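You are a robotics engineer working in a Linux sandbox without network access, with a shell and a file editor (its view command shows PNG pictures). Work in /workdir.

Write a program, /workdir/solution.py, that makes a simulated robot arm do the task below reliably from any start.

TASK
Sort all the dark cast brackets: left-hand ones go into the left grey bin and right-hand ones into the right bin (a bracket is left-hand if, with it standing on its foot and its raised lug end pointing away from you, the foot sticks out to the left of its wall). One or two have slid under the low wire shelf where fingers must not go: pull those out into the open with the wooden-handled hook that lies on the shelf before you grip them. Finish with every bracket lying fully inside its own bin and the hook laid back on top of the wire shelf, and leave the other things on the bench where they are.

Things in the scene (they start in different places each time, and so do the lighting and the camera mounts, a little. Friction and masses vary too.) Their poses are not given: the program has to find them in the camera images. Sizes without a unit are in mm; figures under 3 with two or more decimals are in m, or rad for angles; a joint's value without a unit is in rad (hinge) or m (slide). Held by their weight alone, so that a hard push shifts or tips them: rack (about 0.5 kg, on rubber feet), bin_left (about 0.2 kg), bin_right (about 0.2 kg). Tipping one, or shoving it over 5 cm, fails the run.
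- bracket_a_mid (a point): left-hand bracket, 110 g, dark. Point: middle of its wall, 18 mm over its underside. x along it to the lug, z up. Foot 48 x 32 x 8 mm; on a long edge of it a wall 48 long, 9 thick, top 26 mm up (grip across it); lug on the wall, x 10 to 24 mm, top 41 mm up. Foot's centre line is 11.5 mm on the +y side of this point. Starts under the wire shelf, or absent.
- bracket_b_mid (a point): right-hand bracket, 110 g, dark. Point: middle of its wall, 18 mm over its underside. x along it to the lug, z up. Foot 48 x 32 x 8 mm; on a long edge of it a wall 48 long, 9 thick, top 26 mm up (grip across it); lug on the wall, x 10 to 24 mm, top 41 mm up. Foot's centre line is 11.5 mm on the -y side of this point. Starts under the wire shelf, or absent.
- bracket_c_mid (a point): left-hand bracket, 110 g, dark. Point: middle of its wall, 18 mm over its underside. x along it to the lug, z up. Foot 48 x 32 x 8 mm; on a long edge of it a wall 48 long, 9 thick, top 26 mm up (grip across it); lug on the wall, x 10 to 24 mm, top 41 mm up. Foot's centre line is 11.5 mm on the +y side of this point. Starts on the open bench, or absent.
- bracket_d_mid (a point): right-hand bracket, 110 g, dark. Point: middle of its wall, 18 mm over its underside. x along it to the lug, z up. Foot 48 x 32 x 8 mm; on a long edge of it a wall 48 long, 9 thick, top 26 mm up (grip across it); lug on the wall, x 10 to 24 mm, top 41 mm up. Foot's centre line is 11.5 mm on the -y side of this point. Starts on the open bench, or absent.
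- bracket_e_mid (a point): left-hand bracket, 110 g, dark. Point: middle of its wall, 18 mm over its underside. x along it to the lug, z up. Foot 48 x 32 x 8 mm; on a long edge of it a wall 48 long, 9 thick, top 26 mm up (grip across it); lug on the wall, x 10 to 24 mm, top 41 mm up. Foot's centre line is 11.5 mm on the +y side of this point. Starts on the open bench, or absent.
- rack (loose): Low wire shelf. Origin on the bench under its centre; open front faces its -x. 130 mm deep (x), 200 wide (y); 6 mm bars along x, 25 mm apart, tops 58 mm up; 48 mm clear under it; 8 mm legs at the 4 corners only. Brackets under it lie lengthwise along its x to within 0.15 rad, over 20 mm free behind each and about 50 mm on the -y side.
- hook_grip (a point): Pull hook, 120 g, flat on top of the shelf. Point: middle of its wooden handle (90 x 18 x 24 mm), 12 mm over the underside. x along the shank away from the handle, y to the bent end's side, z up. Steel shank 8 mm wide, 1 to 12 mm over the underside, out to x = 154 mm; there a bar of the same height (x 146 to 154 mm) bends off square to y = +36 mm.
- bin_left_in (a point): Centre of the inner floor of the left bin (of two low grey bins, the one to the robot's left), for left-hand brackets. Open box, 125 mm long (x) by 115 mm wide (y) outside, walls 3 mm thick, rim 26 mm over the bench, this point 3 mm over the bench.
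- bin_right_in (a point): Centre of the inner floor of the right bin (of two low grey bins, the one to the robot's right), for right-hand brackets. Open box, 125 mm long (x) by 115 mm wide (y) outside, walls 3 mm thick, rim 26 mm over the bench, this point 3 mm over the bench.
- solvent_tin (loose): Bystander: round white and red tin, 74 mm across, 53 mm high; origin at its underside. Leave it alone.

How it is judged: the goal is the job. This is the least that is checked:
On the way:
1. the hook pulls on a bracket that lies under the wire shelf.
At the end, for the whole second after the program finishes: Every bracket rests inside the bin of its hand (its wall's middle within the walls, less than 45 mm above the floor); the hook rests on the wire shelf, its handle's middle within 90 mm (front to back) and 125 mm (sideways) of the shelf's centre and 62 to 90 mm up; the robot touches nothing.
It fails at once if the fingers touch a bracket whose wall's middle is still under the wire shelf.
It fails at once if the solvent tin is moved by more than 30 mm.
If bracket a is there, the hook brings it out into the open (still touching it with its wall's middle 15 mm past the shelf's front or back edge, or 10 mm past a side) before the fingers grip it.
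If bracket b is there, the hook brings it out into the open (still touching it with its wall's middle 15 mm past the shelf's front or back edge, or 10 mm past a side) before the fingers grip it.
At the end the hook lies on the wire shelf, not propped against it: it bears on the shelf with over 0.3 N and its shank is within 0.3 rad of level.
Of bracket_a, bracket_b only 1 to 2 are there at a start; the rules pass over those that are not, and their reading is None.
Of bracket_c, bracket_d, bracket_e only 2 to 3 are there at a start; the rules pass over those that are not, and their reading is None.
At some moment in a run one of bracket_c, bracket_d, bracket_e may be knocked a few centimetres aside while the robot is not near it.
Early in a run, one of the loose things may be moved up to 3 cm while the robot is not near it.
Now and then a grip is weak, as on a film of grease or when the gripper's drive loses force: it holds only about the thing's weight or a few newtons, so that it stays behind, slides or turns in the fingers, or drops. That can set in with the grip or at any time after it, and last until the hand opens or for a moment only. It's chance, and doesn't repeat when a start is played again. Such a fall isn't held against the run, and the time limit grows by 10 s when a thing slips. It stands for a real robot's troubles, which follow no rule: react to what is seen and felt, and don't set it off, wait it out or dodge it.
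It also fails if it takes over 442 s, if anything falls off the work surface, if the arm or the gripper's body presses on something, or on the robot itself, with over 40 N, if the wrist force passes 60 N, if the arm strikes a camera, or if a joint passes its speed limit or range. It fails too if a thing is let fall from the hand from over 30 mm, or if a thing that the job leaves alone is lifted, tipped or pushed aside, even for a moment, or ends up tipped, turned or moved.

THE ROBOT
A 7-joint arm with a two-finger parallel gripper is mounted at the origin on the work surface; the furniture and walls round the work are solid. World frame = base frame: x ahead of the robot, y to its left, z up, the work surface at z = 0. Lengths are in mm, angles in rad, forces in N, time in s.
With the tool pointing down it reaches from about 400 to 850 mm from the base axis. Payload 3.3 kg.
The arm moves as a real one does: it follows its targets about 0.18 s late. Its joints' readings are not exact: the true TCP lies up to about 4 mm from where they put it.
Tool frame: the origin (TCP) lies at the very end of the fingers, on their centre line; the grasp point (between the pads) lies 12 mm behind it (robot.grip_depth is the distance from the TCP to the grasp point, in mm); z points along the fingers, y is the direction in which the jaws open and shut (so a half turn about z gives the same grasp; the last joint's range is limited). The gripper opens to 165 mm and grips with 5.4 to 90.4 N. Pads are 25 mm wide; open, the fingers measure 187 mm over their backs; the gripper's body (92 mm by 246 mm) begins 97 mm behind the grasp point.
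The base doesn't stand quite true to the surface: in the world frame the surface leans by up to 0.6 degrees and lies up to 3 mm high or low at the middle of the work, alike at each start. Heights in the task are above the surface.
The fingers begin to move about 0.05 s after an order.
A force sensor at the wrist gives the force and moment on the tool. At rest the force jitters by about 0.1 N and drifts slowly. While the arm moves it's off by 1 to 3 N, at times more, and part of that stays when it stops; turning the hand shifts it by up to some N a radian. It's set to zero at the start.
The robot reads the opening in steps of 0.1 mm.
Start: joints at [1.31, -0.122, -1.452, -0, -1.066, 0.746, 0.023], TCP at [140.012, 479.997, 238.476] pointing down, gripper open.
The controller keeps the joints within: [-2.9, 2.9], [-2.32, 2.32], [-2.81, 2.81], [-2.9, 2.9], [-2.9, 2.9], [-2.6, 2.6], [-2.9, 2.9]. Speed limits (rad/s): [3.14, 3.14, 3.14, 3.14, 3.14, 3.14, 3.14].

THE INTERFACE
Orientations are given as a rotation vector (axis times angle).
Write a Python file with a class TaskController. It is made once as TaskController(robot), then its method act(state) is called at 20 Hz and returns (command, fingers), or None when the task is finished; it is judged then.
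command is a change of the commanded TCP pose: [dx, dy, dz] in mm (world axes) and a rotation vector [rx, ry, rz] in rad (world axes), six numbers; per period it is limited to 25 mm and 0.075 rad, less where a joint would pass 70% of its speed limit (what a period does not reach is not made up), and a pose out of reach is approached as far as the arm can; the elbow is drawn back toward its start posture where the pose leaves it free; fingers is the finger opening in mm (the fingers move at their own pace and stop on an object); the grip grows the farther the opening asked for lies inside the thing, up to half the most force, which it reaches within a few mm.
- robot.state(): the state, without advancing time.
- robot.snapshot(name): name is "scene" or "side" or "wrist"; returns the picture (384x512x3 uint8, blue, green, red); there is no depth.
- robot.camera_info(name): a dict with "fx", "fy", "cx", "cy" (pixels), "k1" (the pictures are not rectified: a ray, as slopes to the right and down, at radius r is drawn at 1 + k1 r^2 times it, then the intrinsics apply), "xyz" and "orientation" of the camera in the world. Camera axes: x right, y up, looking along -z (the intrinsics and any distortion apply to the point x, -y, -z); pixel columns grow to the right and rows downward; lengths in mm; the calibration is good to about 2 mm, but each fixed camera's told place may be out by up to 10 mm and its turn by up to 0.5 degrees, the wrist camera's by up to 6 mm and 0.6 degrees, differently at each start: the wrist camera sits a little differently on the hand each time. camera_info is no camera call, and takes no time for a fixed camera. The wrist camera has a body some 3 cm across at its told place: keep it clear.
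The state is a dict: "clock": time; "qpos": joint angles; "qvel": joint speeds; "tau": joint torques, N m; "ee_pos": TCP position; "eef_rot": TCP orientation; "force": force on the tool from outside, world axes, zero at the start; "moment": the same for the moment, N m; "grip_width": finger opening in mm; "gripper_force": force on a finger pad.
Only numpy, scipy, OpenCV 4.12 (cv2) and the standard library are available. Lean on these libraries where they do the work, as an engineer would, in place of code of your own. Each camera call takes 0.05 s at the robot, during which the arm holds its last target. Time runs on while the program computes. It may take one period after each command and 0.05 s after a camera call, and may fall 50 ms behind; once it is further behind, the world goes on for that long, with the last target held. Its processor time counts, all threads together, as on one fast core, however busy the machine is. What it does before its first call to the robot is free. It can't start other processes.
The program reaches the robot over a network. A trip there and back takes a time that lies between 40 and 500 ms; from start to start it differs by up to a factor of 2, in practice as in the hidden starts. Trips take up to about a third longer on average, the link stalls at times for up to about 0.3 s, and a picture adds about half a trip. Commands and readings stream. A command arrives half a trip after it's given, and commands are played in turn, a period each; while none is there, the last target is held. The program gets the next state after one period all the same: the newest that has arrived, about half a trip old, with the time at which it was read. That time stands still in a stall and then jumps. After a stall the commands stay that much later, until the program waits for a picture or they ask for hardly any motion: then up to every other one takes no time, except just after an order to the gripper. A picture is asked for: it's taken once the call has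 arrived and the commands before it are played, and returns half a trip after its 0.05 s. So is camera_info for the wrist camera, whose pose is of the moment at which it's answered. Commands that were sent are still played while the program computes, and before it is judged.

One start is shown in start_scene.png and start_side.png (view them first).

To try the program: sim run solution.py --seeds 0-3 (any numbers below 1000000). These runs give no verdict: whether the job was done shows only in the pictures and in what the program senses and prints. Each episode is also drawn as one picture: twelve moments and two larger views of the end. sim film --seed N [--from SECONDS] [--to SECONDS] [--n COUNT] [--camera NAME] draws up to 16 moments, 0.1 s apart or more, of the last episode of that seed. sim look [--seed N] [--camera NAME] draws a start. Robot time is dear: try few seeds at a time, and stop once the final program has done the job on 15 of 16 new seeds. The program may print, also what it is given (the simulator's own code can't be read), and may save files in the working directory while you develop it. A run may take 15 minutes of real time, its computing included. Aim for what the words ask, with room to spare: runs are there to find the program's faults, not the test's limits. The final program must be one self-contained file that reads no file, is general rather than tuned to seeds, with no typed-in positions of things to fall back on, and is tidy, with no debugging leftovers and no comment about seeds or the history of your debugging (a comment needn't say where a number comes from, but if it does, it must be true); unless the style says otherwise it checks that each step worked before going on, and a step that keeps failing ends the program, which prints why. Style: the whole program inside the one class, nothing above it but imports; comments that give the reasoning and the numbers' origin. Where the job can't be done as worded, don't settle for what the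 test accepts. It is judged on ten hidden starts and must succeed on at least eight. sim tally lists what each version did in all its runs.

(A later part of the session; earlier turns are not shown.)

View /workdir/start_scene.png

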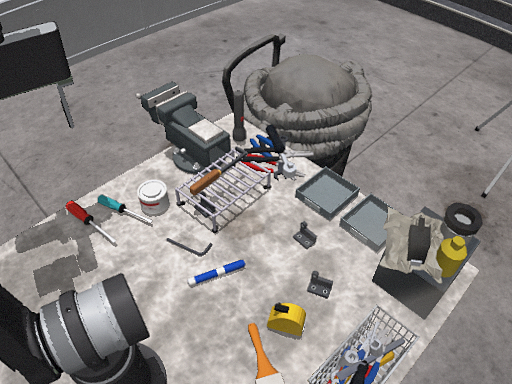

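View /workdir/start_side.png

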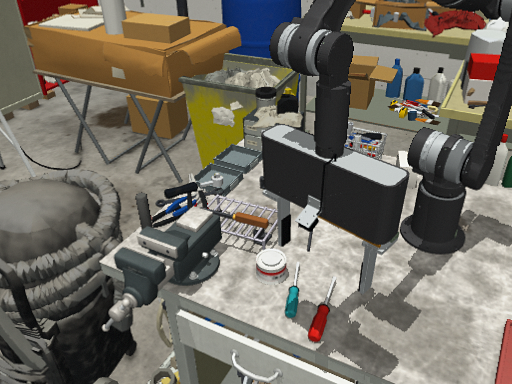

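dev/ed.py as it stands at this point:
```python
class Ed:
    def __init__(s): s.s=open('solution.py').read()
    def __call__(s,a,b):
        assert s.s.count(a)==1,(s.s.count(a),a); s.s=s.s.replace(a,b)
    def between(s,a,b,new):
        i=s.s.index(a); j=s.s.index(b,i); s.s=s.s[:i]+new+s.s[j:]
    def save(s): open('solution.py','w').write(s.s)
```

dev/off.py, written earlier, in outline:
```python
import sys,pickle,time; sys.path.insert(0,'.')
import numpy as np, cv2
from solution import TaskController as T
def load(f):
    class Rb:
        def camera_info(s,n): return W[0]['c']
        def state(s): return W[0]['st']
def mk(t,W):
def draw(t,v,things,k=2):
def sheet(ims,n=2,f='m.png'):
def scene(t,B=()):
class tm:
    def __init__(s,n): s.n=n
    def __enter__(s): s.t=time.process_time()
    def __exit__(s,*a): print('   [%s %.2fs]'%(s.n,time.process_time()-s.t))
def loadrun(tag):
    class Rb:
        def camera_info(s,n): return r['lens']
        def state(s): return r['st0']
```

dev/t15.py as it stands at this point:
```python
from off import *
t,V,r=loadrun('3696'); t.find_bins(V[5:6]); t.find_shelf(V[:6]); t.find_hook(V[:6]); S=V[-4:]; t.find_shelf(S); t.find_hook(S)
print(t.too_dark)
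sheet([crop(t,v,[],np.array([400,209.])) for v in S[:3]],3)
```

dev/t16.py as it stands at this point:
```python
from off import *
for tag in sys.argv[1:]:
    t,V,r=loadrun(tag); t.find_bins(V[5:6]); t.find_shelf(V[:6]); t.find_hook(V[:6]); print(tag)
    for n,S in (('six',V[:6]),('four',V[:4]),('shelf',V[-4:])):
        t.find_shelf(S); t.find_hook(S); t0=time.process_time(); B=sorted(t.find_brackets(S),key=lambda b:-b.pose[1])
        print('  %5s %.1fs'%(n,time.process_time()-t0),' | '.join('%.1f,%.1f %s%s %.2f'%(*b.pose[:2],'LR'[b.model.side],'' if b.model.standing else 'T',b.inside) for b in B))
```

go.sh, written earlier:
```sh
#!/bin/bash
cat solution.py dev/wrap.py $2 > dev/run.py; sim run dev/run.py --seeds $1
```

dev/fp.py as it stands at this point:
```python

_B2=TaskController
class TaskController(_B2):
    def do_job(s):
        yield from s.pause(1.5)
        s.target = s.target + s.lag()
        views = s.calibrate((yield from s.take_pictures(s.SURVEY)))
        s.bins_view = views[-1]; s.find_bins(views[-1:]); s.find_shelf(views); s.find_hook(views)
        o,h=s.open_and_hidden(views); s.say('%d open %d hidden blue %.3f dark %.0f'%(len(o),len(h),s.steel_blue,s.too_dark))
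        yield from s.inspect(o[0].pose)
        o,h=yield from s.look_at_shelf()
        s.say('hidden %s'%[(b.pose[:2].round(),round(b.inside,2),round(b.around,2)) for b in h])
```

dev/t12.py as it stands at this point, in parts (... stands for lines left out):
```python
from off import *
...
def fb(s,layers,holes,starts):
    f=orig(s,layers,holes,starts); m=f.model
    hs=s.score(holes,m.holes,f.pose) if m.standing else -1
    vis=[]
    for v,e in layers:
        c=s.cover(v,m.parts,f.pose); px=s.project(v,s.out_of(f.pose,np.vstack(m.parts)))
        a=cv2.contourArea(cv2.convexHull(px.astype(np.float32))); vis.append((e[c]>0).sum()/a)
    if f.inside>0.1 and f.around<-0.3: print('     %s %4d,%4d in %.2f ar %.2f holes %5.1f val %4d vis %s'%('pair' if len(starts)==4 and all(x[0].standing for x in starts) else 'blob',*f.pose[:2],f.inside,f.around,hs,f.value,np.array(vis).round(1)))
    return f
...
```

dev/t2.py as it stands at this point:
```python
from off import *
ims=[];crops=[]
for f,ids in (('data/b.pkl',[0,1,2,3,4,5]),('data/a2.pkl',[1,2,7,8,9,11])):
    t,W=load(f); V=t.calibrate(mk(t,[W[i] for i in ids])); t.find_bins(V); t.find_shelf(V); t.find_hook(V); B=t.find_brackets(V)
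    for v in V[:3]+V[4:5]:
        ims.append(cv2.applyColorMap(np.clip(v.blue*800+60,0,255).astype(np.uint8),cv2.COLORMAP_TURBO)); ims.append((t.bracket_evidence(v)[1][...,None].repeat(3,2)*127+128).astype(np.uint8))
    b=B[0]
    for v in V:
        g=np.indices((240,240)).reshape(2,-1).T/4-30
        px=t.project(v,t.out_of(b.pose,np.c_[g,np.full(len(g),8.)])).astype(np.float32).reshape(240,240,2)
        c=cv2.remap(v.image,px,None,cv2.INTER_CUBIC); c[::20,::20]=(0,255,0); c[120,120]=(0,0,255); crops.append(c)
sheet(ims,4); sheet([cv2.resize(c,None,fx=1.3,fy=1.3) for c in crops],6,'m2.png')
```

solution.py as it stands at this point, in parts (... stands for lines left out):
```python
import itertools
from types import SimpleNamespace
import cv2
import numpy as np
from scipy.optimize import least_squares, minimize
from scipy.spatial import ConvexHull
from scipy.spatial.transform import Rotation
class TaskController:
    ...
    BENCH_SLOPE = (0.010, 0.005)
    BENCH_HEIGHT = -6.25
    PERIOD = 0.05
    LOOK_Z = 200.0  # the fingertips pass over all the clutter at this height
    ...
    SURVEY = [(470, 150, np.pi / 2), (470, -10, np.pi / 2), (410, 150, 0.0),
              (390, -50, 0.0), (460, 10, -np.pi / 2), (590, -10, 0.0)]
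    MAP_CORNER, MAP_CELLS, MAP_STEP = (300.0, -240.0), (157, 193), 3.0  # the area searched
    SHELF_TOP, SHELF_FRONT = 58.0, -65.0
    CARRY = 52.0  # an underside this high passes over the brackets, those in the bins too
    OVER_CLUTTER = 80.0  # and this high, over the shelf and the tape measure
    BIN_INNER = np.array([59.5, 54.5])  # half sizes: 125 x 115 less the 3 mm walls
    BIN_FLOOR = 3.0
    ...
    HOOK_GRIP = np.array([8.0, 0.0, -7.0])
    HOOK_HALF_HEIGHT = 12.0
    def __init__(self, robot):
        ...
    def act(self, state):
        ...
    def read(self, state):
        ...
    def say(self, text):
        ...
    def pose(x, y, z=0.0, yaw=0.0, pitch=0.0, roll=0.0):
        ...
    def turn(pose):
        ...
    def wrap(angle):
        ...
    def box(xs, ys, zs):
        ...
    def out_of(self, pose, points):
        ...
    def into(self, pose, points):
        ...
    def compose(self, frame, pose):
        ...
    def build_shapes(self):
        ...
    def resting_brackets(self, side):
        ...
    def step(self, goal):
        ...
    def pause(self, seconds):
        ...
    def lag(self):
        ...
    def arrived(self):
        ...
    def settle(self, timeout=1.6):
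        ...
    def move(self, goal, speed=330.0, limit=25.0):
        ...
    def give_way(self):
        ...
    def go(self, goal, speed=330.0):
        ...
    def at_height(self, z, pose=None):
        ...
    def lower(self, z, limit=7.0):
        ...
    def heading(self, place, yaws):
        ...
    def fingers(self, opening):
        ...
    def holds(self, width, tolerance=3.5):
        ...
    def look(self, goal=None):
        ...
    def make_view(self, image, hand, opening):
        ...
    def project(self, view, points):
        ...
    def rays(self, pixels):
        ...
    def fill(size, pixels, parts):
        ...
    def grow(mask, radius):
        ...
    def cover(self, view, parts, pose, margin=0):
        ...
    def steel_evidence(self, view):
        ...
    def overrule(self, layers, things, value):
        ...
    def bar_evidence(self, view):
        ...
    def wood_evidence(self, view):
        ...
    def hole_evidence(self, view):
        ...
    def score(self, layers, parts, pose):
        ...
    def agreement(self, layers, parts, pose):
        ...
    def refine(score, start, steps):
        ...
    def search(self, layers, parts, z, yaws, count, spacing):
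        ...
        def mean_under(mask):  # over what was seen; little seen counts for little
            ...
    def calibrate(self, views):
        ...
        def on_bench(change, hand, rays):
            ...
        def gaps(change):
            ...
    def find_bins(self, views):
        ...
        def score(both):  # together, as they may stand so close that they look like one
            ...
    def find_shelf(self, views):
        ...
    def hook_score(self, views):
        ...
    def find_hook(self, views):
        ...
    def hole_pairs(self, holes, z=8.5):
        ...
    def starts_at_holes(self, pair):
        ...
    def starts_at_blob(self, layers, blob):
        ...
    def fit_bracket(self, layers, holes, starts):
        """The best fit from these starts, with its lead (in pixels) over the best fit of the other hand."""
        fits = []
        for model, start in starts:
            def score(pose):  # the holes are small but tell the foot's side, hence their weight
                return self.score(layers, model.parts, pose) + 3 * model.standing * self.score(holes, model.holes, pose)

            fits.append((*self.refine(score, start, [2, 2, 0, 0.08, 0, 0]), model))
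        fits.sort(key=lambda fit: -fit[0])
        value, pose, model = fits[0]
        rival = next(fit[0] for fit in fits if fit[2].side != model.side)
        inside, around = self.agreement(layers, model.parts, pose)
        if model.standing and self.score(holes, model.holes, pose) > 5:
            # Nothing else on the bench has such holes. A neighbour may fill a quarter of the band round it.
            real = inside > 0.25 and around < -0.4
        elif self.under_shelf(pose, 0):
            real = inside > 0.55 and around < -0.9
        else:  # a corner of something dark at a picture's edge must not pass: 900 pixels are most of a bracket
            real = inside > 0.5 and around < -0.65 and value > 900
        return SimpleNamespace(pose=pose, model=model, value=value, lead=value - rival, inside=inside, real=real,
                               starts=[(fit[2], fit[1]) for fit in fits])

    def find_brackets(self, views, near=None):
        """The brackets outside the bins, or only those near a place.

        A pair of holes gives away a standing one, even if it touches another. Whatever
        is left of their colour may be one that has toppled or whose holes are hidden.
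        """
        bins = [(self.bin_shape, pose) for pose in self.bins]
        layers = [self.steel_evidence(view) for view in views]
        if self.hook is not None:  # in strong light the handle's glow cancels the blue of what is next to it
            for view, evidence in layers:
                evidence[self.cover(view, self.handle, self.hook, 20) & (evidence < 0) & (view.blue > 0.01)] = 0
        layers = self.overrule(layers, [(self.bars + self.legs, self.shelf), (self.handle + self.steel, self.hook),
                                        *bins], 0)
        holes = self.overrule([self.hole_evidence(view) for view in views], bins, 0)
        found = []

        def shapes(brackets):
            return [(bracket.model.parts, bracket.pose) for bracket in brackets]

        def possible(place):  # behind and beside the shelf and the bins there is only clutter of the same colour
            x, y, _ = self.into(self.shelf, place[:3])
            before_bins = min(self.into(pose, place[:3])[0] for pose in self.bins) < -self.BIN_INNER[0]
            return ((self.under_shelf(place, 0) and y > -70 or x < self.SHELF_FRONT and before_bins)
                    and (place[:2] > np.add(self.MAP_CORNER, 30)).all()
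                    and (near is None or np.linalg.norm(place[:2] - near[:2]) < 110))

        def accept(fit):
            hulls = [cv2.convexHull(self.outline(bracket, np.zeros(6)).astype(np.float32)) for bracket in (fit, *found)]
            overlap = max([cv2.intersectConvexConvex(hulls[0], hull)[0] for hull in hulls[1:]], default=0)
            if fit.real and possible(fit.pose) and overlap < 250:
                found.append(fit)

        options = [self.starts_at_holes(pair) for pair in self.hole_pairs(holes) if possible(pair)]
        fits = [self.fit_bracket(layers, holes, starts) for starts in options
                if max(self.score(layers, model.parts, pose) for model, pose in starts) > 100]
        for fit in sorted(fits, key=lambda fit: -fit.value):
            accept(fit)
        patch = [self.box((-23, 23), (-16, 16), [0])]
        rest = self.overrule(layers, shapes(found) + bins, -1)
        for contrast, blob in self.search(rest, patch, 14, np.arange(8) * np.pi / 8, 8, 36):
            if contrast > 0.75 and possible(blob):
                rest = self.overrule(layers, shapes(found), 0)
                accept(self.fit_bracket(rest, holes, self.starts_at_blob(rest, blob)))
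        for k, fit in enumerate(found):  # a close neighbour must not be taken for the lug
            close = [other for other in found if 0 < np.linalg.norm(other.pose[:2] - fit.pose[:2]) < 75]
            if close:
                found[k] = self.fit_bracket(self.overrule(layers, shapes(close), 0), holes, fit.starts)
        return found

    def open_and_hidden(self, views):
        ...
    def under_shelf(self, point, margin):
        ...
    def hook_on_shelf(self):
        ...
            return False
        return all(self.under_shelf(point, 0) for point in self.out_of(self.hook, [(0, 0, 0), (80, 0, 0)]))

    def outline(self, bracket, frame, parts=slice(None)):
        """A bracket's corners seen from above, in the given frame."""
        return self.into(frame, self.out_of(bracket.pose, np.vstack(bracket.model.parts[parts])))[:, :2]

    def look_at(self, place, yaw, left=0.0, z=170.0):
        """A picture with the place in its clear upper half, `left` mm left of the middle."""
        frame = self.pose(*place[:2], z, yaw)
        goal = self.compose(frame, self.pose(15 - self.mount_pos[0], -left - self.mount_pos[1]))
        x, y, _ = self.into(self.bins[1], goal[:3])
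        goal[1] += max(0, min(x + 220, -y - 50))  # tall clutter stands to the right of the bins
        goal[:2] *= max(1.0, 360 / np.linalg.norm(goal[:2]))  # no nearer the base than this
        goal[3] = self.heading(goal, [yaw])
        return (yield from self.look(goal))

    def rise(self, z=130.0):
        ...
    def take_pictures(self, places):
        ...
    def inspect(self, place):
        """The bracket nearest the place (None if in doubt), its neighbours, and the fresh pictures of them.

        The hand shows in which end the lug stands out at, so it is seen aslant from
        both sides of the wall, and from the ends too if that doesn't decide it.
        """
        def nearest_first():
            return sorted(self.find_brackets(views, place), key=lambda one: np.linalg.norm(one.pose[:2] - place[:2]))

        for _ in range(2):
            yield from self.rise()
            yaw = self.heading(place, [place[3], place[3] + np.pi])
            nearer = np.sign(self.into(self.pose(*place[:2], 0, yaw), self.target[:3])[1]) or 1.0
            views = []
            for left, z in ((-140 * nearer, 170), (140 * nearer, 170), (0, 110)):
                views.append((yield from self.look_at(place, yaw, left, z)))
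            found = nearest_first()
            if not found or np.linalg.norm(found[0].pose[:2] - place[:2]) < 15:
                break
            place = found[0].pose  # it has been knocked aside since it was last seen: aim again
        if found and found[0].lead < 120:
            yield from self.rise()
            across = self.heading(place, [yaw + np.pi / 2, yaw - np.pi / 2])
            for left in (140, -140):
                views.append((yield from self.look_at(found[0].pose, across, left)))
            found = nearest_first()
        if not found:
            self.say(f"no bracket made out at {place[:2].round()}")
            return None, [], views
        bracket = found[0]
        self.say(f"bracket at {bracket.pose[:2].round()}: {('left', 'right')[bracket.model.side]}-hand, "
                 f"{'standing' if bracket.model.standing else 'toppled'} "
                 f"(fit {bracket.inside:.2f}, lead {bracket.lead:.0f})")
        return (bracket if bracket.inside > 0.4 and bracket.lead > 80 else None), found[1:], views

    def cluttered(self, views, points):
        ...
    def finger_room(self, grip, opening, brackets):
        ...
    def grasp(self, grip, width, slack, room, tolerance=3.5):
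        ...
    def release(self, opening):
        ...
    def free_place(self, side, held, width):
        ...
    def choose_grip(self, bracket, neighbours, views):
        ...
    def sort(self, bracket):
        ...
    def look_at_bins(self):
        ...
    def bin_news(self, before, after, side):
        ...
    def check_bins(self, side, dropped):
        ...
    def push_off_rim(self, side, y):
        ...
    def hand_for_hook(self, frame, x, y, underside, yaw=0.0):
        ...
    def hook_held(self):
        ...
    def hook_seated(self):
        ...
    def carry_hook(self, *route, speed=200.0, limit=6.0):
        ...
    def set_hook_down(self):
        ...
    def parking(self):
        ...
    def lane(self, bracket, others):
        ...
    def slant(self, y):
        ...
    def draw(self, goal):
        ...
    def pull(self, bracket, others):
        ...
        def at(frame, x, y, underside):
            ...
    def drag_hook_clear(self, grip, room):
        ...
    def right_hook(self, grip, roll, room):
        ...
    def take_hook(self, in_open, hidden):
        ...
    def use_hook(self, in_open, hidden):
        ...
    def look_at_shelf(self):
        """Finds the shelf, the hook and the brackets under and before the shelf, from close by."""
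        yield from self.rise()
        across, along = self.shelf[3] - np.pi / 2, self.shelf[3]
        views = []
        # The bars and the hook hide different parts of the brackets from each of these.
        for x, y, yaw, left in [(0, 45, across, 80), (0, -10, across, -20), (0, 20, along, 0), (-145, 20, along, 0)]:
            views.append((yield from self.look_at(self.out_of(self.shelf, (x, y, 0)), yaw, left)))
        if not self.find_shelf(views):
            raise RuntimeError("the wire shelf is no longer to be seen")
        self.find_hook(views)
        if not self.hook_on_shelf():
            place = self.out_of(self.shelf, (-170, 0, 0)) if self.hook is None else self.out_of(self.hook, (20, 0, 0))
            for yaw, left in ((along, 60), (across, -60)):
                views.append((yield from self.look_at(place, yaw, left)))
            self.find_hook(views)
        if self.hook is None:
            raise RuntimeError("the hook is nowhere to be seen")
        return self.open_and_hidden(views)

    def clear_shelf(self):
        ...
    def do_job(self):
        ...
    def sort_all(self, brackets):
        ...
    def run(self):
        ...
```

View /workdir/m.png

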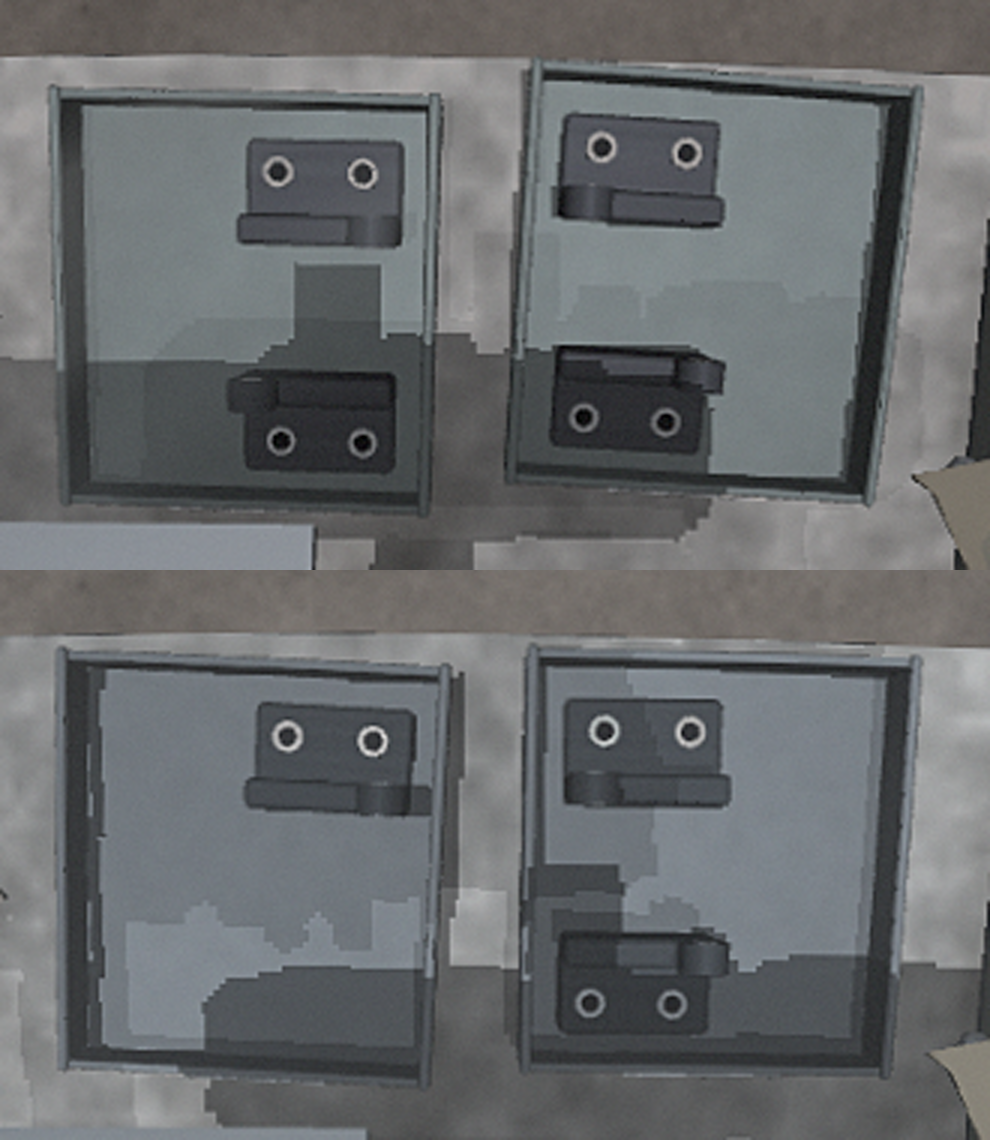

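```bash
cd /workdir && cat > dev/e24.py <<'EOF'
import sys; sys.path.insert(0,'dev')
from ed import Ed
rep=Ed()
rep("bracket if bracket.inside > 0.4 and bracket.lead > 80 else None","bracket if bracket.real and bracket.lead > 80 else None")
rep('''        """The best fit from these starts, with its lead (in pixels) over the best fit of the other hand."""
''','''        """The best fit from these starts: its lead (in pixels) over the other hand's, and whether it is real."""
''')
rep("def look_at(self, place, yaw, left=0.0, z=170.0):","def look_at(self, place, yaw, left, z=170.0):")
rep.save()
EOF
python3 dev/e24.py; awk 'length>120' solution.py; python3 -m pyflakes solution.py; sim run solution.py --seeds 300-303
```

```text
seed 300: ran (215.74 s, 13.37 s of it while the program computed)
  peaks (forces smoothed over 0.04 s; joint_speed as a share of its limit): {'wrist_N': 6.43, 'joint_speed': 0.55}
  printed:
      23.7 s  3 in the open, 1 under the shelf
      35.4 s  bracket at [506. -31.]: left-hand, standing (fit 0.78, lead 203)
      56.1 s  1 in the left bin
      63.4 s  bracket at [436.  67.]: left-hand, standing (fit 0.76, lead 310)
      86.4 s  2 in the left bin
      93.2 s  bracket at [ 411. -118.]: right-hand, standing (fit 0.78, lead 148)
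     114.0 s  1 in the right bin
     123.5 s  1 under the shelf, hook on the shelf
     136.6 s  pulling out the bracket at [486. 223.]
     173.2 s  0 under the shelf, hook on the shelf
     181.3 s  bracket at [487.  92.]: right-hand, standing (fit 0.71, lead 208)
     202.9 s  2 in the right bin
     213.2 s  0 in the open, 0 under the shelf
     213.2 s  done: 2 left-hand and 2 right-hand brackets sorted
seed 301: ran (140.56 s, 10.88 s of it while the program computed)
  peaks (forces smoothed over 0.04 s; joint_speed as a share of its limit): {'wrist_N': 6.27, 'joint_speed': 0.53}
  printed:
      24.1 s  3 in the open, 1 under the shelf
      36.0 s  bracket at [ 404. -124.]: left-hand, standing (fit 0.79, lead 190)
      57.8 s  1 in the left bin
      72.0 s  bracket at [427.  63.]: right-hand, standing (fit 0.74, lead 119)
      96.8 s  1 in the right bin
     105.5 s  bracket at [500. -20.]: left-hand, standing (fit 0.73, lead 155)
     126.9 s  2 in the left bin
     137.2 s  0 under the shelf, hook on the shelf
     137.2 s  stopped: there should be a bracket under the shelf, but none can be made out
seed 302: ran (257.49 s, 17.13 s of it while the program computed)
  peaks (forces smoothed over 0.04 s; joint_speed as a share of its limit): {'wrist_N': 6.7, 'joint_speed': 0.54}
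  printed:
      24.8 s  2 in the open, 1 under the shelf
      38.1 s  bracket at [517. -37.]: left-hand, standing (fit 0.85, lead 185)
      60.2 s  1 in the left bin
      66.6 s  bracket at [ 421. -107.]: left-hand, standing (fit 0.84, lead 266)
      91.1 s  2 in the left bin
     101.2 s  1 under the shelf, hook on the shelf
     113.8 s  the hook slipped from the fingers
     124.2 s  1 under the shelf, hook on the shelf
     134.3 s  no grip: stopped at z = 63, opening 17.9 mm, force 10 N
     144.8 s  1 under the shelf, hook on the shelf
     157.8 s  pulling out the bracket at [395. 216.]
     195.8 s  0 under the shelf, hook on the shelf
     205.4 s  bracket at [425.  94.]: right-hand, standing (fit 0.79, lead 177)
     211.8 s  no grip: stopped at z = 13, opening 9.0 mm, force 5 N
     220.6 s  bracket at [424.  94.]: right-hand, standing (fit 0.78, lead 162)
     244.8 s  1 in the right bin
     255.6 s  0 in the open, 0 under the shelf
     255.6 s  done: 2 left-hand and 1 right-hand brackets sorted
seed 303: ran (206.73 s, 15.34 s of it while the program computed)
  peaks (forces smoothed over 0.04 s; joint_speed as a share of its limit): {'wrist_N': 6.33, 'joint_speed': 0.55}
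  printed:
      22.1 s  3 in the open, 1 under the shelf
      33.7 s  bracket at [491. -22.]: right-hand, standing (fit 0.82, lead 312)
      53.6 s  1 in the right bin
      66.5 s  bracket at [405.  89.]: left-hand, standing (fit 0.79, lead 320)
      85.8 s  1 in the left bin
      92.8 s  bracket at [ 424. -128.]: left-hand, standing (fit 0.82, lead 207)
     112.7 s  2 in the left bin
     121.4 s  1 under the shelf, hook on the shelf
     132.9 s  pulling out the bracket at [384. 228.]
     167.1 s  0 under the shelf, hook on the shelf
     175.3 s  bracket at [411.  89.]: right-hand, standing (fit 0.77, lead 203)
     194.9 s  2 in the right bin
     204.2 s  0 in the open, 0 under the shelf
     204.2 s  done: 2 left-hand and 2 right-hand brackets sorted
seed 300 drawn, picture: /workdir/pics/film_41_300.png
seed 301 drawn, picture: /workdir/pics/film_41_301.png
seed 302 drawn, picture: /workdir/pics/film_41_302.png
seed 303 drawn, picture: /workdir/pics/film_41_303.png
4 run
```

```bash
cd /workdir && sed -i '/s.inspect/d; s/,round(b.around,2)//' dev/fp.py && dev/go.sh 301,210-218 dev/fp.py | grep -v "peaks\|printed\|drawn\|shelf \[\|hook \[\|mount\|done"
```

```text
seed 301: ran (42.97 s, 8.89 s of it while the program computed)
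    tag 18685 [138.98929509 479.55934234 235.86259636]
      23.3 s  3 open 1 hidden blue 0.103 dark 48
      38.5 s  hidden []
seed 210: ran (41.22 s, 8.71 s of it while the program computed)
    tag 6733 [138.99167775 479.55769435 235.86084683]
      22.5 s  3 open 1 hidden blue 0.122 dark 45
      37.1 s  hidden [(array([399., 232.]), np.float64(0.93))]
seed 211: ran (40.97 s, 8.35 s of it while the program computed)
    tag 9641 [138.98975427 479.5578428  235.86185527]
      22.5 s  2 open 1 hidden blue 0.122 dark 50
      36.5 s  hidden [(array([493., 208.]), np.float64(0.82))]
seed 212: ran (45.33 s, 8.82 s of it while the program computed)
    tag 10791 [138.98806053 479.55797464 235.8629463 ]
      25.5 s  2 open 1 hidden blue 0.134 dark 37
      41.2 s  hidden [(array([483., 210.]), np.float64(0.91))]
seed 213: ran (43.25 s, 7.27 s of it while the program computed)
    tag 2508 [138.98725739 479.55643464 235.85793957]
      24.9 s  3 open 1 hidden blue 0.106 dark 49
      38.6 s  hidden [(array([392., 218.]), np.float64(0.87))]
seed 214: ran (42.48 s, 7.03 s of it while the program computed)
    tag 3445 [138.98815065 479.55395014 235.85754155]
      24.1 s  3 open 1 hidden blue 0.123 dark 47
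      38.3 s  hidden [(array([487., 219.]), np.float64(0.87))]
seed 215: ran (40.93 s, 6.25 s of it while the program computed)
    tag 3426 [138.98945862 479.5546123  235.85570399]
      24.0 s  3 open 1 hidden blue 0.135 dark 42
      37.0 s  hidden [(array([406., 195.]), np.float64(0.97))]
seed 216: ran (38.6 s, 6.14 s of it while the program computed)
    tag 4847 [138.99026425 479.55318917 235.85630939]
      22.6 s  2 open 1 hidden blue 0.108 dark 49
      34.9 s  hidden [(array([503., 216.]), np.float64(0.84))]
seed 217: ran (40.0 s, 7.12 s of it while the program computed)
    tag 19774 [138.99282791 479.55993341 235.86665773]
      22.8 s  3 open 1 hidden blue 0.125 dark 42
      36.0 s  hidden [(array([492., 238.]), np.float64(0.79))]
seed 218: ran (38.58 s, 5.69 s of it while the program computed)
    tag 5882 [138.9895915  479.55738479 235.86178831]
      22.7 s  1 open 1 hidden blue 0.113 dark 43
      35.2 s  hidden [(array([394., 214.]), np.float64(0.91))]
10 run
```

```bash
cd /workdir && sed -i 's/if f.inside>0.1 and f.around<-0.3/f.around=s.agreement(layers,m.parts,f.pose)[1]\n    if f.inside>-0.1 and f.around<-0.3/' dev/t12.py && python3 dev/t12.py 18685 5882; cat > dev/t15.py <<'EOF'
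from off import *
t,V,r=loadrun('18685'); t.find_bins(V[5:6]); t.find_shelf(V[:6]); t.find_hook(V[:6]); h=t.open_and_hidden(V[:6])[1]; S=V[-4:]; t.find_shelf(S); t.find_hook(S)
print(h[0].pose,t.shelf,t.hook)
a=np.hstack([crop(t,v,h) for v in S[:3]+V[:1]+V[2:3]])
b=np.hstack([cv2.resize(draw(t,v,scene(t),1),(500,375)) for v in S[:3]])
cv2.imwrite('m.png',np.vstack([a,b]))
EOF
python3 dev/t15.py
```

View /workdir/m.png

```text
18685
   six
     pair  427,  63 in 0.47 ar -1.00 holes  81.6 val 3706 vis [0.  0.7 0.9 0.9 0.4 0. ]
     pair  403,-125 in 0.86 ar -1.00 holes  64.3 val 4460 vis [0.  0.  0.6 0.9 0.8 0. ]
     blob  499, -20 in 0.40 ar -1.00 holes  43.3 val 3685 vis [0.  0.5 0.9 0.8 0.6 0.1]
     pair  394, 217 in 0.85 ar -1.00 holes  15.7 val  400 vis [0.2 0.  0.  0.  0.  0. ]
   four
     pair  426,  63 in 0.60 ar -1.00 holes  76.6 val 3706 vis [0.  0.7 0.9 0.9]
     pair  404,-124 in 0.83 ar -1.00 holes  43.3 val 2741 vis [0.  0.  0.6 0.9]
     blob  499, -20 in 0.46 ar -1.00 holes  36.8 val 2981 vis [0.  0.5 0.9 0.8]
     pair  395, 217 in 0.82 ar -1.00 holes  17.4 val  396 vis [0.2 0.  0.  0. ]
   shelf
     pair  427,  62 in 0.60 ar -1.00 holes  81.5 val 4343 vis [0.9 0.9 0.  0.7]
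     blob  499, -21 in 0.50 ar -1.00 holes  22.5 val 2688 vis [0.9 0.1 0.  0.6]
     blob  412,-117 in 0.87 ar -0.84 holes  -1.0 val  349 vis [0.1 0.  0.  0. ]
5882
   six
     pair  393, 213 in 0.89 ar -1.00 holes  42.4 val  727 vis [0.2 0.  0.1 0.  0.  0. ]
     pair  529,   2 in 0.24 ar -0.96 holes  77.6 val 2206 vis [0.1 0.  0.9 0.6 0.7 0. ]
     pair  411,-136 in 0.86 ar -0.97 holes  77.4 val 3716 vis [0.  0.  0.2 0.9 0.6 0. ]
     blob  529,   2 in 0.24 ar -0.96 holes  87.3 val 2233 vis [0.1 0.  0.9 0.6 0.7 0. ]
   four
     pair  393, 213 in 0.89 ar -1.00 holes  42.4 val  725 vis [0.2 0.  0.1 0. ]
     pair  529,   1 in 0.12 ar -0.95 holes  51.9 val  945 vis [0.1 0.  0.9 0.6]
     pair  411,-136 in 0.83 ar -1.00 holes  54.0 val 2291 vis [0.  0.  0.2 0.9]
     blob  552,-170 in 0.58 ar -0.50 holes  -1.0 val  233 vis [0.  0.2 0.  0. ]
   shelf
     pair  394, 213 in 0.91 ar -1.00 holes  72.7 val 1967 vis [0.2 0.2 0.3 0. ]
     pair  528,   4 in 0.84 ar -0.93 holes  25.2 val 2802 vis [0.2 0.1 0.1 0.9]
     blob  528,-129 in 0.89 ar -0.74 holes   0.0 val  354 vis [0.  0.  0.  0.2]
[394.77 217.97   0.     1.71   0.     0.  ] [463.77 213.43   0.     1.68   0.     0.  ] [407.95 221.33  70.     6.19   0.     0.  ]
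```

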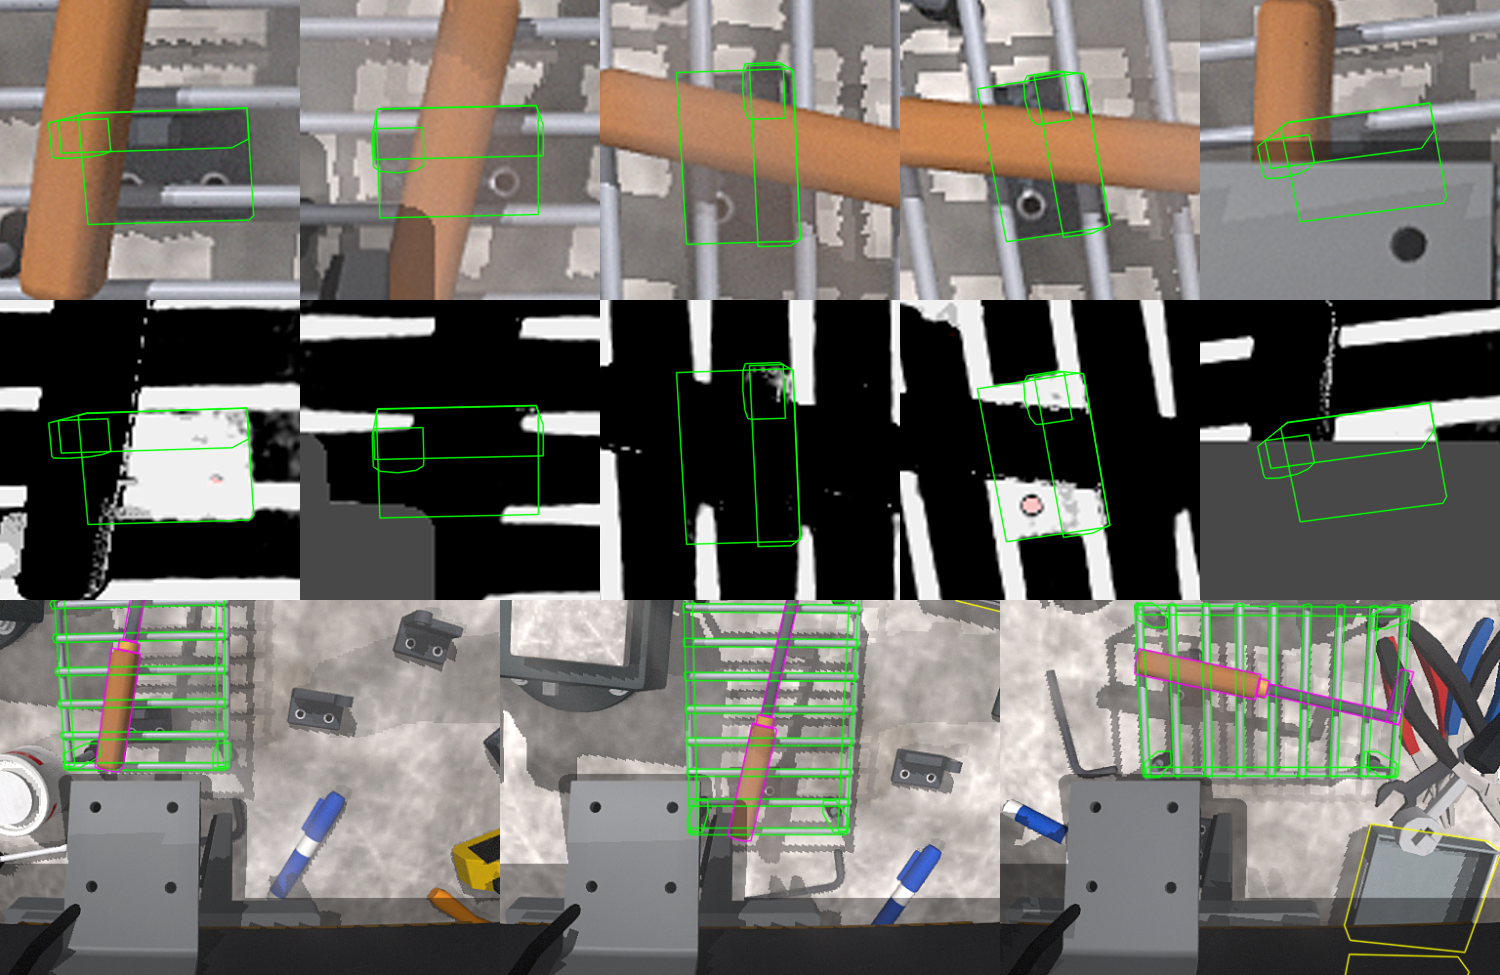

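```bash
cd /workdir && cat > dev/t18.py <<'EOF'
from off import *
ims=[]
for tag in sys.argv[1:]:
    r=pickle.load(open('data/r%s.pkl'%tag,'rb')); I=np.array([d['im'] for d in r['D']]).astype(np.float32)
    G=np.log(I[...,1]+4)
    E=np.array([np.abs(cv2.GaussianBlur(g,(0,0),1.2)-cv2.GaussianBlur(g,(0,0),3)) for g in G])
    E=np.minimum(E,0.06)
    for e in (E.mean(0),E[:6].mean(0)):
        e=cv2.GaussianBlur(e,(0,0),8); ims.append(np.clip(e/np.median(e[:170])*128,0,255).astype(np.uint8))
    print(tag,len(I))
sheet(ims,4)
EOF
python3 dev/t18.py 18685 3696 6844 22820 1470 5829 5353 1382
```

View /workdir/m.png

```bash
cd /workdir && cat > dev/t19.py <<'EOF'
from off import *
r=pickle.load(open('data/r18685.pkl','rb'))
sheet([cv2.resize(np.clip(d['im'][40:300,130:400]*1.5,0,255).astype(np.uint8),None,fx=1.5,fy=1.5) for d in r['D']],5,'m2.png')
EOF
python3 dev/t19.py
```

View /workdir/m2.png

```text
18685 10
3696 40
6844 37
22820 60
1470 90
5829 46
5353 50
1382 64
```

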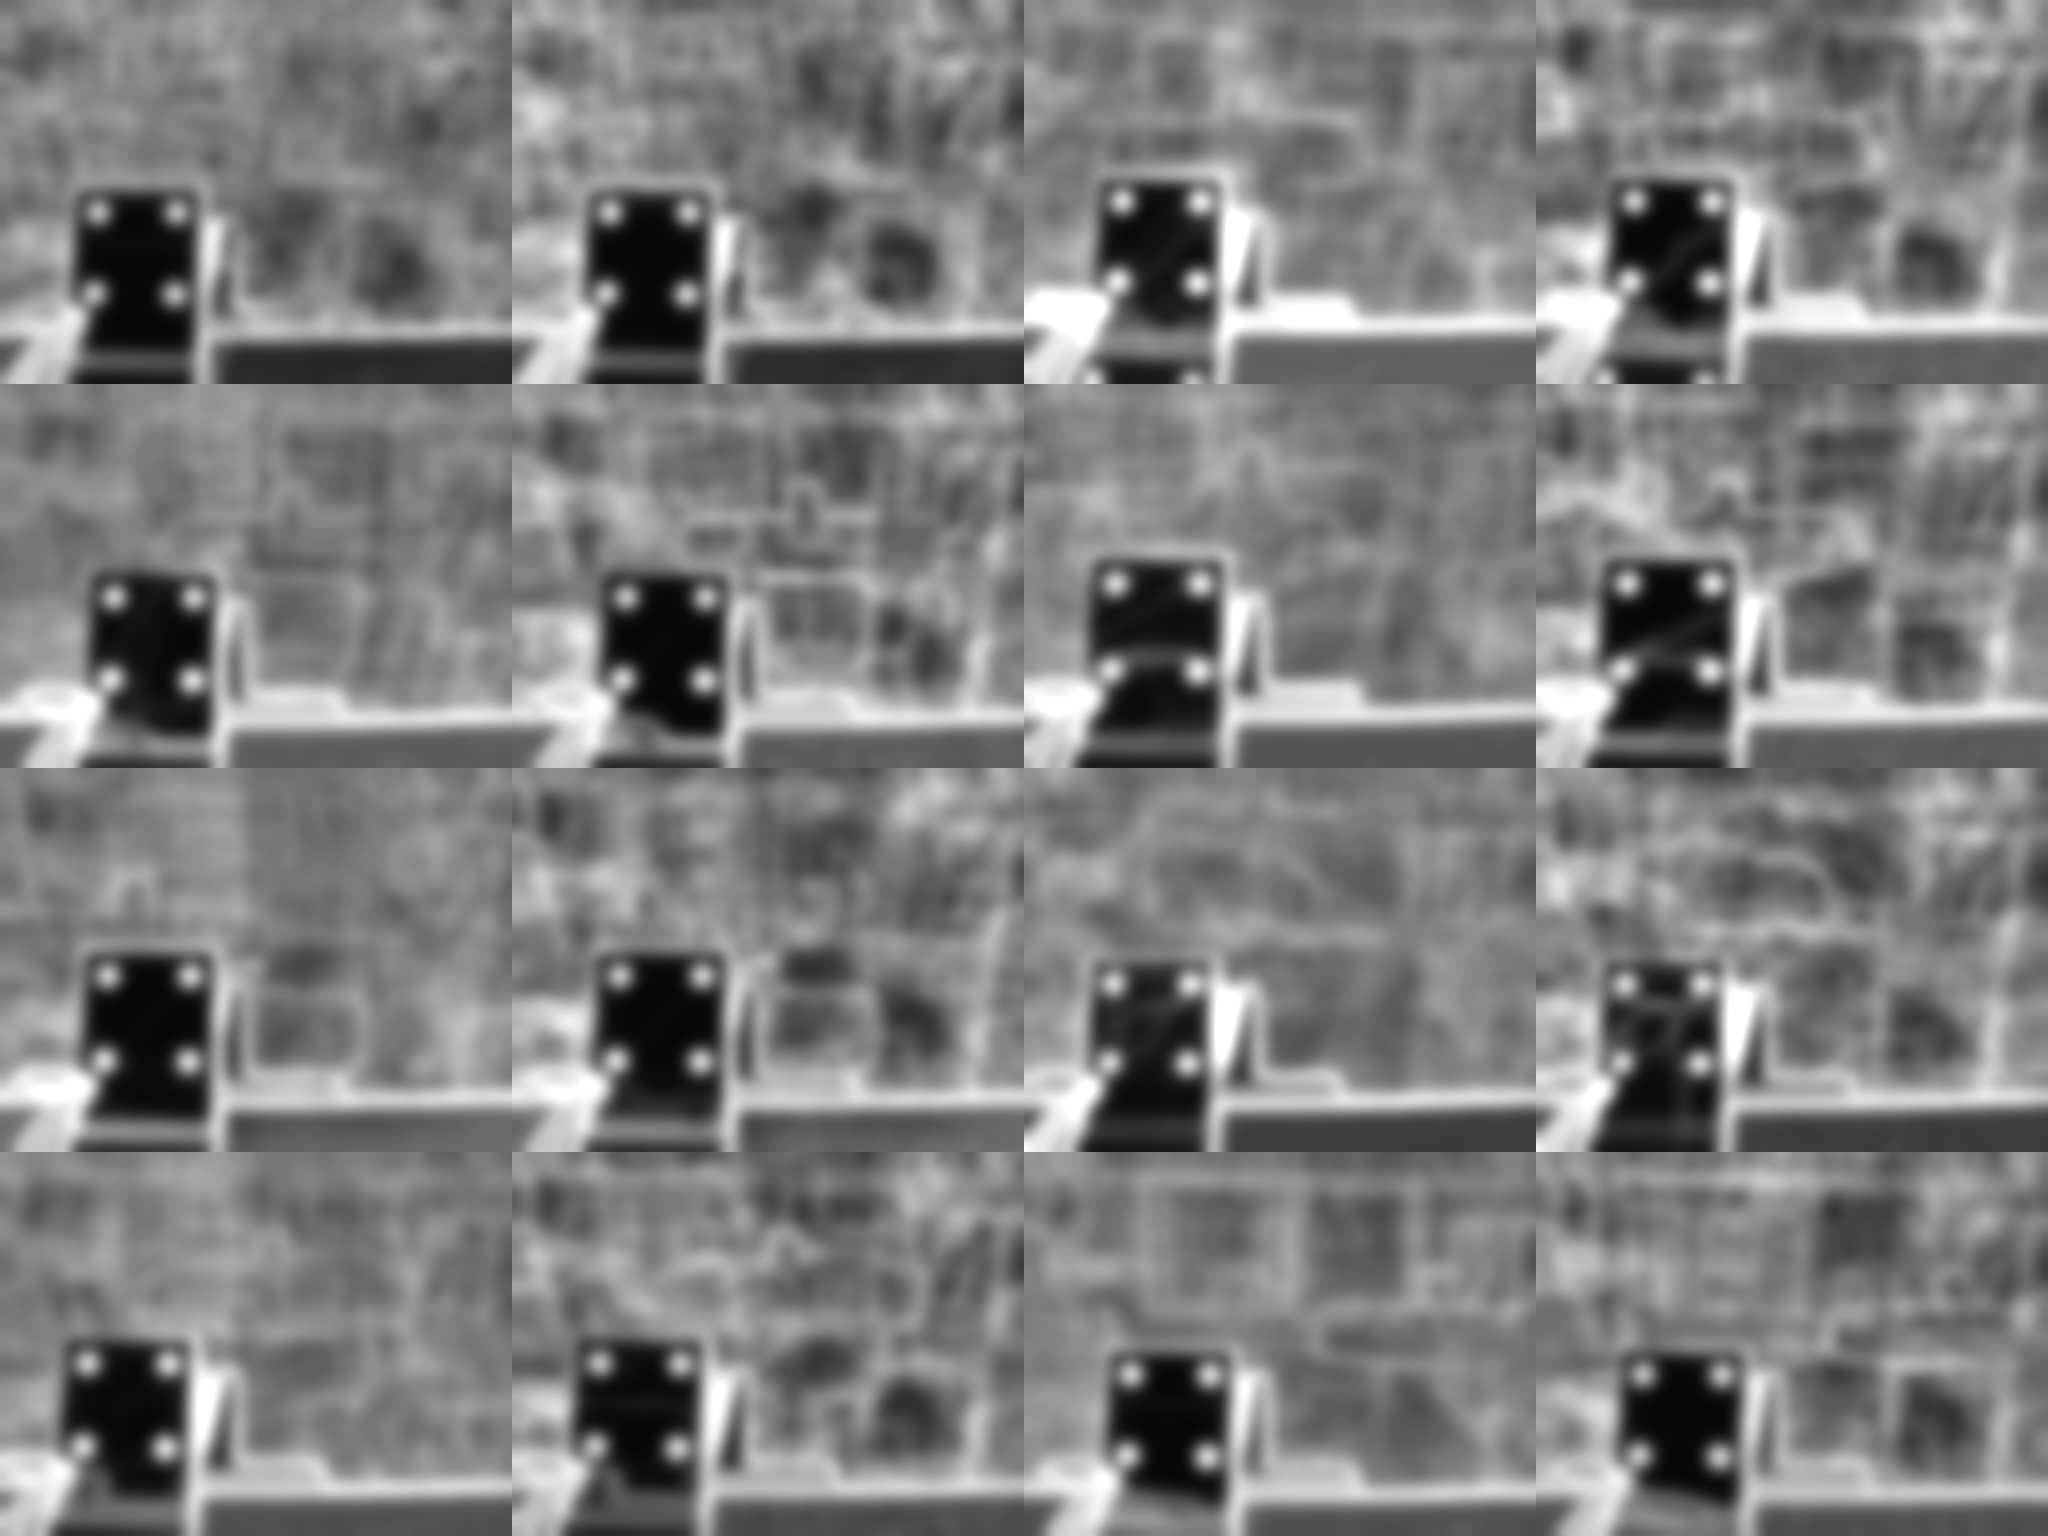

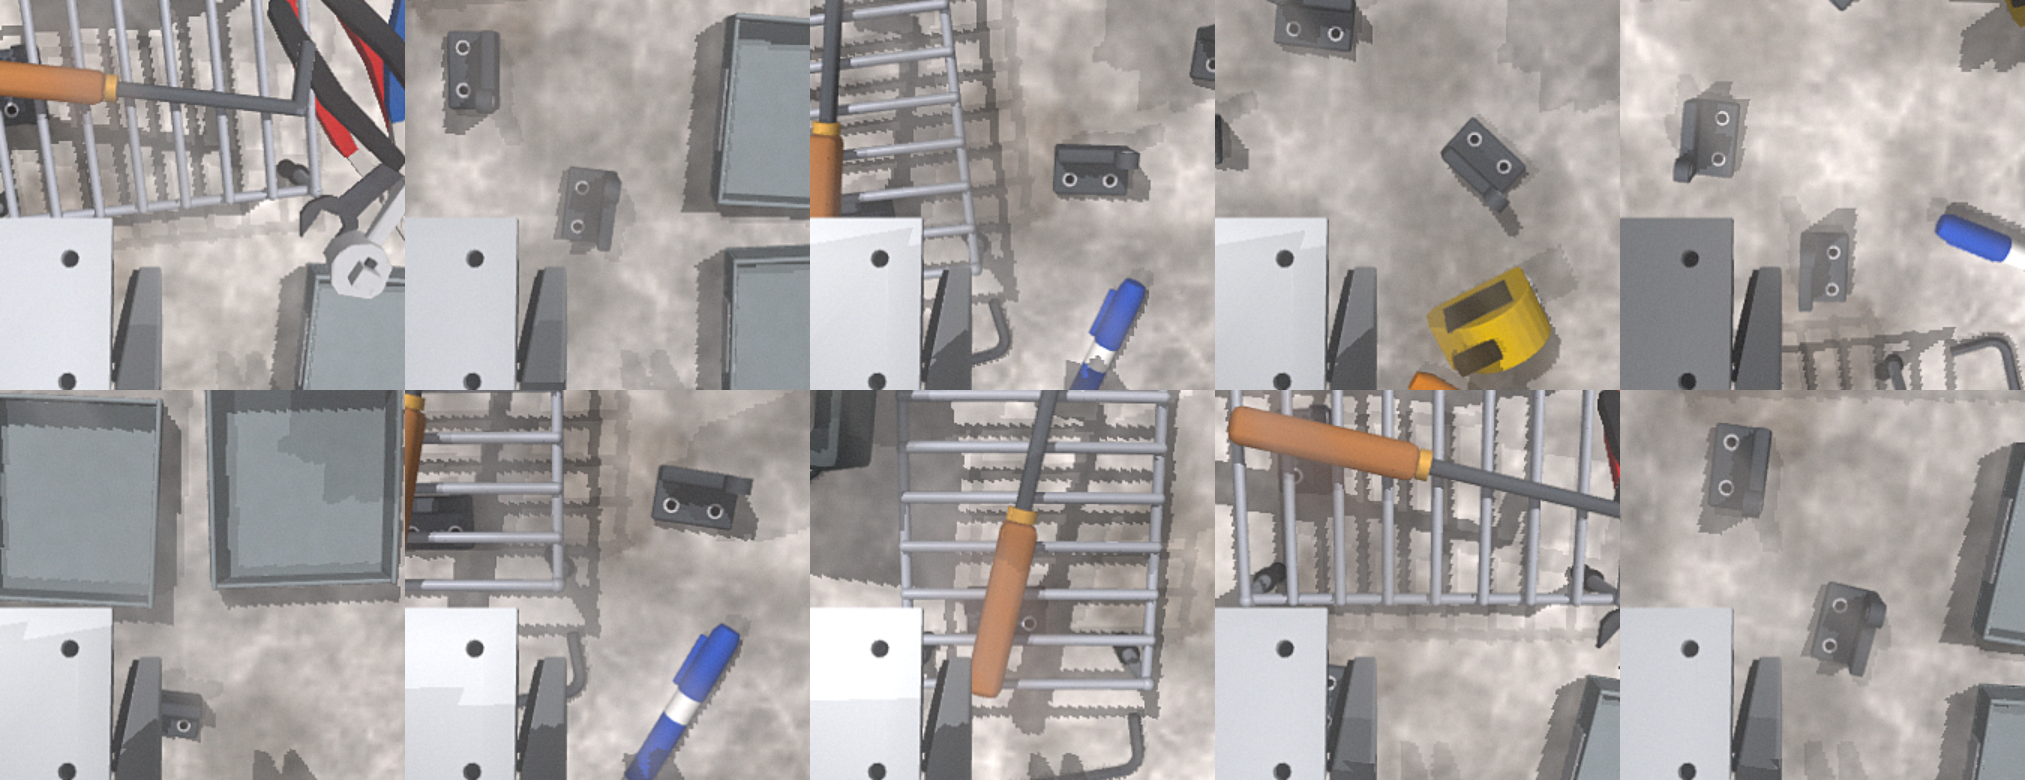

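```bash
cd /workdir && python3 - <<'EOF'
import pickle
D=pickle.load(open('data/b.pkl','rb'))[0]
print({d['name']:d['c']['xyz'] for d in D})
EOF
cat > dev/e25.py <<'EOF'
import sys; sys.path.insert(0,'dev')
from ed import Ed
rep=Ed()
rep.between('''        if self.hook is not None:  # in strong light''','''        layers = self.overrule(layers, [(self.bars''','''        if self.hook is not None:  # hazy patches of the picture smear the handle's orange over what is next to it
            for view, evidence in layers:
                tinted = np.abs(view.blue + 0.01) > 0.02
                evidence[self.cover(view, self.handle, self.hook, 35) & tinted & (evidence < 0)] = 0
''')
rep("real = inside > 0.25 and around < -0.4","real = inside > 0.15 and around < -0.4")
rep('''        # The bars and the hook hide different parts of the brackets from each of these.
        for x, y, yaw, left in [(0, 45, across, 80), (0, -10, across, -20), (0, 20, along, 0), (-145, 20, along, 0)]:
            views.append((yield from self.look_at(self.out_of(self.shelf, (x, y, 0)), yaw, left)))
''','''        # The bars, the hook and any haze hide different parts of the brackets from each of these.
        # The slanted ones see in under the handle; from behind the shelf, the hand is over tall clutter.
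        for x, y, yaw, left, z in [(0, 70, across, 165, 170), (0, 45, across, 80, 170), (0, 30, across, -150, 200),
                                   (0, -10, across, -20, 200), (0, 20, along, 0, 170), (-145, 20, along, 0, 170)]:
            views.append((yield from self.look_at(self.out_of(self.shelf, (x, y, 0)), yaw, left, z)))
''')
rep.save()
EOF
python3 dev/e25.py;  python3 dev/t16.py 18685 5882 3696 6844 24432 2675 11482 6733 3426 2508| grep -v "four"; dev/go.sh 301,201 dev/fp.py | grep -v "printed\|drawn\|mount\|done"
```

```text
{'scene': array([   7.36918291, -373.30890822,  754.83252133]), 'wrist': array([423.5254817 ,  60.96316379, 206.26512242]), 'side': array([ -87.71371123, 1080.02294748,  773.99496095])}
18685
    six 2.9s 394.5,218.0 L 0.86 | 427.0,63.3 R 0.47 | 499.3,-20.9 L 0.40 | 404.0,-125.2 L 0.86
  shelf 2.0s 395.8,213.8 R 0.49 | 427.5,62.9 R 0.60 | 499.7,-21.4 L 0.50
5882
    six 0.9s 393.9,214.1 R 0.91 | 529.9,2.7 L 0.24 | 411.7,-136.3 R 0.86
  shelf 1.4s 394.4,213.7 R 0.93 | 528.9,4.6 R 0.84
3696
    six 1.0s 498.1,232.8 L 0.68 | 398.7,209.0 R 0.69 | 482.3,-21.1 L 0.72 | 427.5,-152.4 R 0.76
  shelf 0.9s 
6844
    six 1.0s 384.5,205.8 R 0.66 | 423.5,58.0 L 0.61 | 422.7,-109.6 R 0.72
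  shelf 0.7s 
24432
    six 1.4s 391.1,221.1 R 0.73 | 431.6,74.4 R 0.73 | 493.6,-19.2 L 0.78 | 374.9,-124.2 L 0.38
  shelf 2.4s 391.6,220.7 R 0.62 | 431.9,74.7 R 0.81 | 493.8,-18.7 L 0.80
2675
    six 1.2s 386.1,221.0 R 0.94 | 429.2,66.3 R 0.82 | 478.4,-30.9 L 0.83 | 415.1,-106.3 L 0.82
  shelf 2.7s 386.7,220.7 R 0.92 | 429.3,66.2 R 0.80 | 468.4,25.1 R 0.79
11482
    six 1.2s 395.5,226.0 R 0.85 | 448.2,56.8 L 0.77 | 482.0,-29.6 R 0.80 | 413.2,-133.1 L 0.79
  shelf 1.4s 396.1,225.7 R 0.77 | 448.4,56.7 L 0.78 | 482.3,-30.2 R 0.77
6733
    six 1.6s 399.2,231.9 L 0.98 | 438.9,67.6 R 0.82 | 485.8,-23.0 L 0.84 | 419.3,-124.9 R 0.85
  shelf 1.5s 399.4,231.6 L 0.95 | 439.3,67.0 R 0.82 | 485.7,-23.0 L 0.83
3426
    six 1.4s 404.7,194.8 L 0.96 | 437.8,54.4 R 0.82 | 488.9,-36.5 L 0.84 | 415.9,-108.4 L 0.83
  shelf 2.2s 405.3,194.7 L 0.95 | 437.8,54.1 R 0.85 | 489.3,-36.6 L 0.83 | 415.9,-111.5 RT 0.94
2508
    six 1.3s 391.4,218.1 R 0.94 | 443.0,68.6 L 0.80 | 497.4,6.2 R 0.85 | 413.9,-105.9 L 0.83
  shelf 2.1s 391.9,217.7 R 0.88 | 442.7,68.4 L 0.79 | 497.8,5.0 R 0.83
seed 301: ran (47.19 s, 8.54 s of it while the program computed)
  peaks (forces smoothed over 0.04 s; joint_speed as a share of its limit): {'wrist_N': 3.74, 'joint_speed': 0.53}
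    tag 18685 [138.98929509 479.55934234 235.86259636]
      23.2 s    shelf [464.01 211.8    1.68]
      23.2 s    hook [407.6  222.1   70.     6.18   0.     0.  ]
      23.2 s  3 open 1 hidden blue 0.103 dark 48
      43.6 s    shelf [464.14 211.97   1.68]
      43.6 s    hook [408.06 221.52  70.     6.18   0.     0.  ]
      43.6 s  hidden [(array([396., 217.]), np.float64(0.68))]
seed 201: ran (45.2 s, 7.16 s of it while the program computed)
  peaks (forces smoothed over 0.04 s; joint_speed as a share of its limit): {'wrist_N': 3.99, 'joint_speed': 0.53}
    tag 3696 [138.98995617 479.56029258 235.86923258]
      23.5 s    shelf [472.66 220.48   1.63]
      23.5 s    hook [421.58 225.49  70.     0.06   0.     0.  ]
      23.5 s  2 open 2 hidden blue 0.099 dark 50
      40.5 s    shelf [472.97 220.57   1.63]
      40.5 s    hook [422.35 225.42  70.     0.06   0.     0.  ]
      40.5 s  hidden [(array([498., 233.]), np.float64(0.84)), (array([400., 209.]), np.float64(0.55))]
2 run
```

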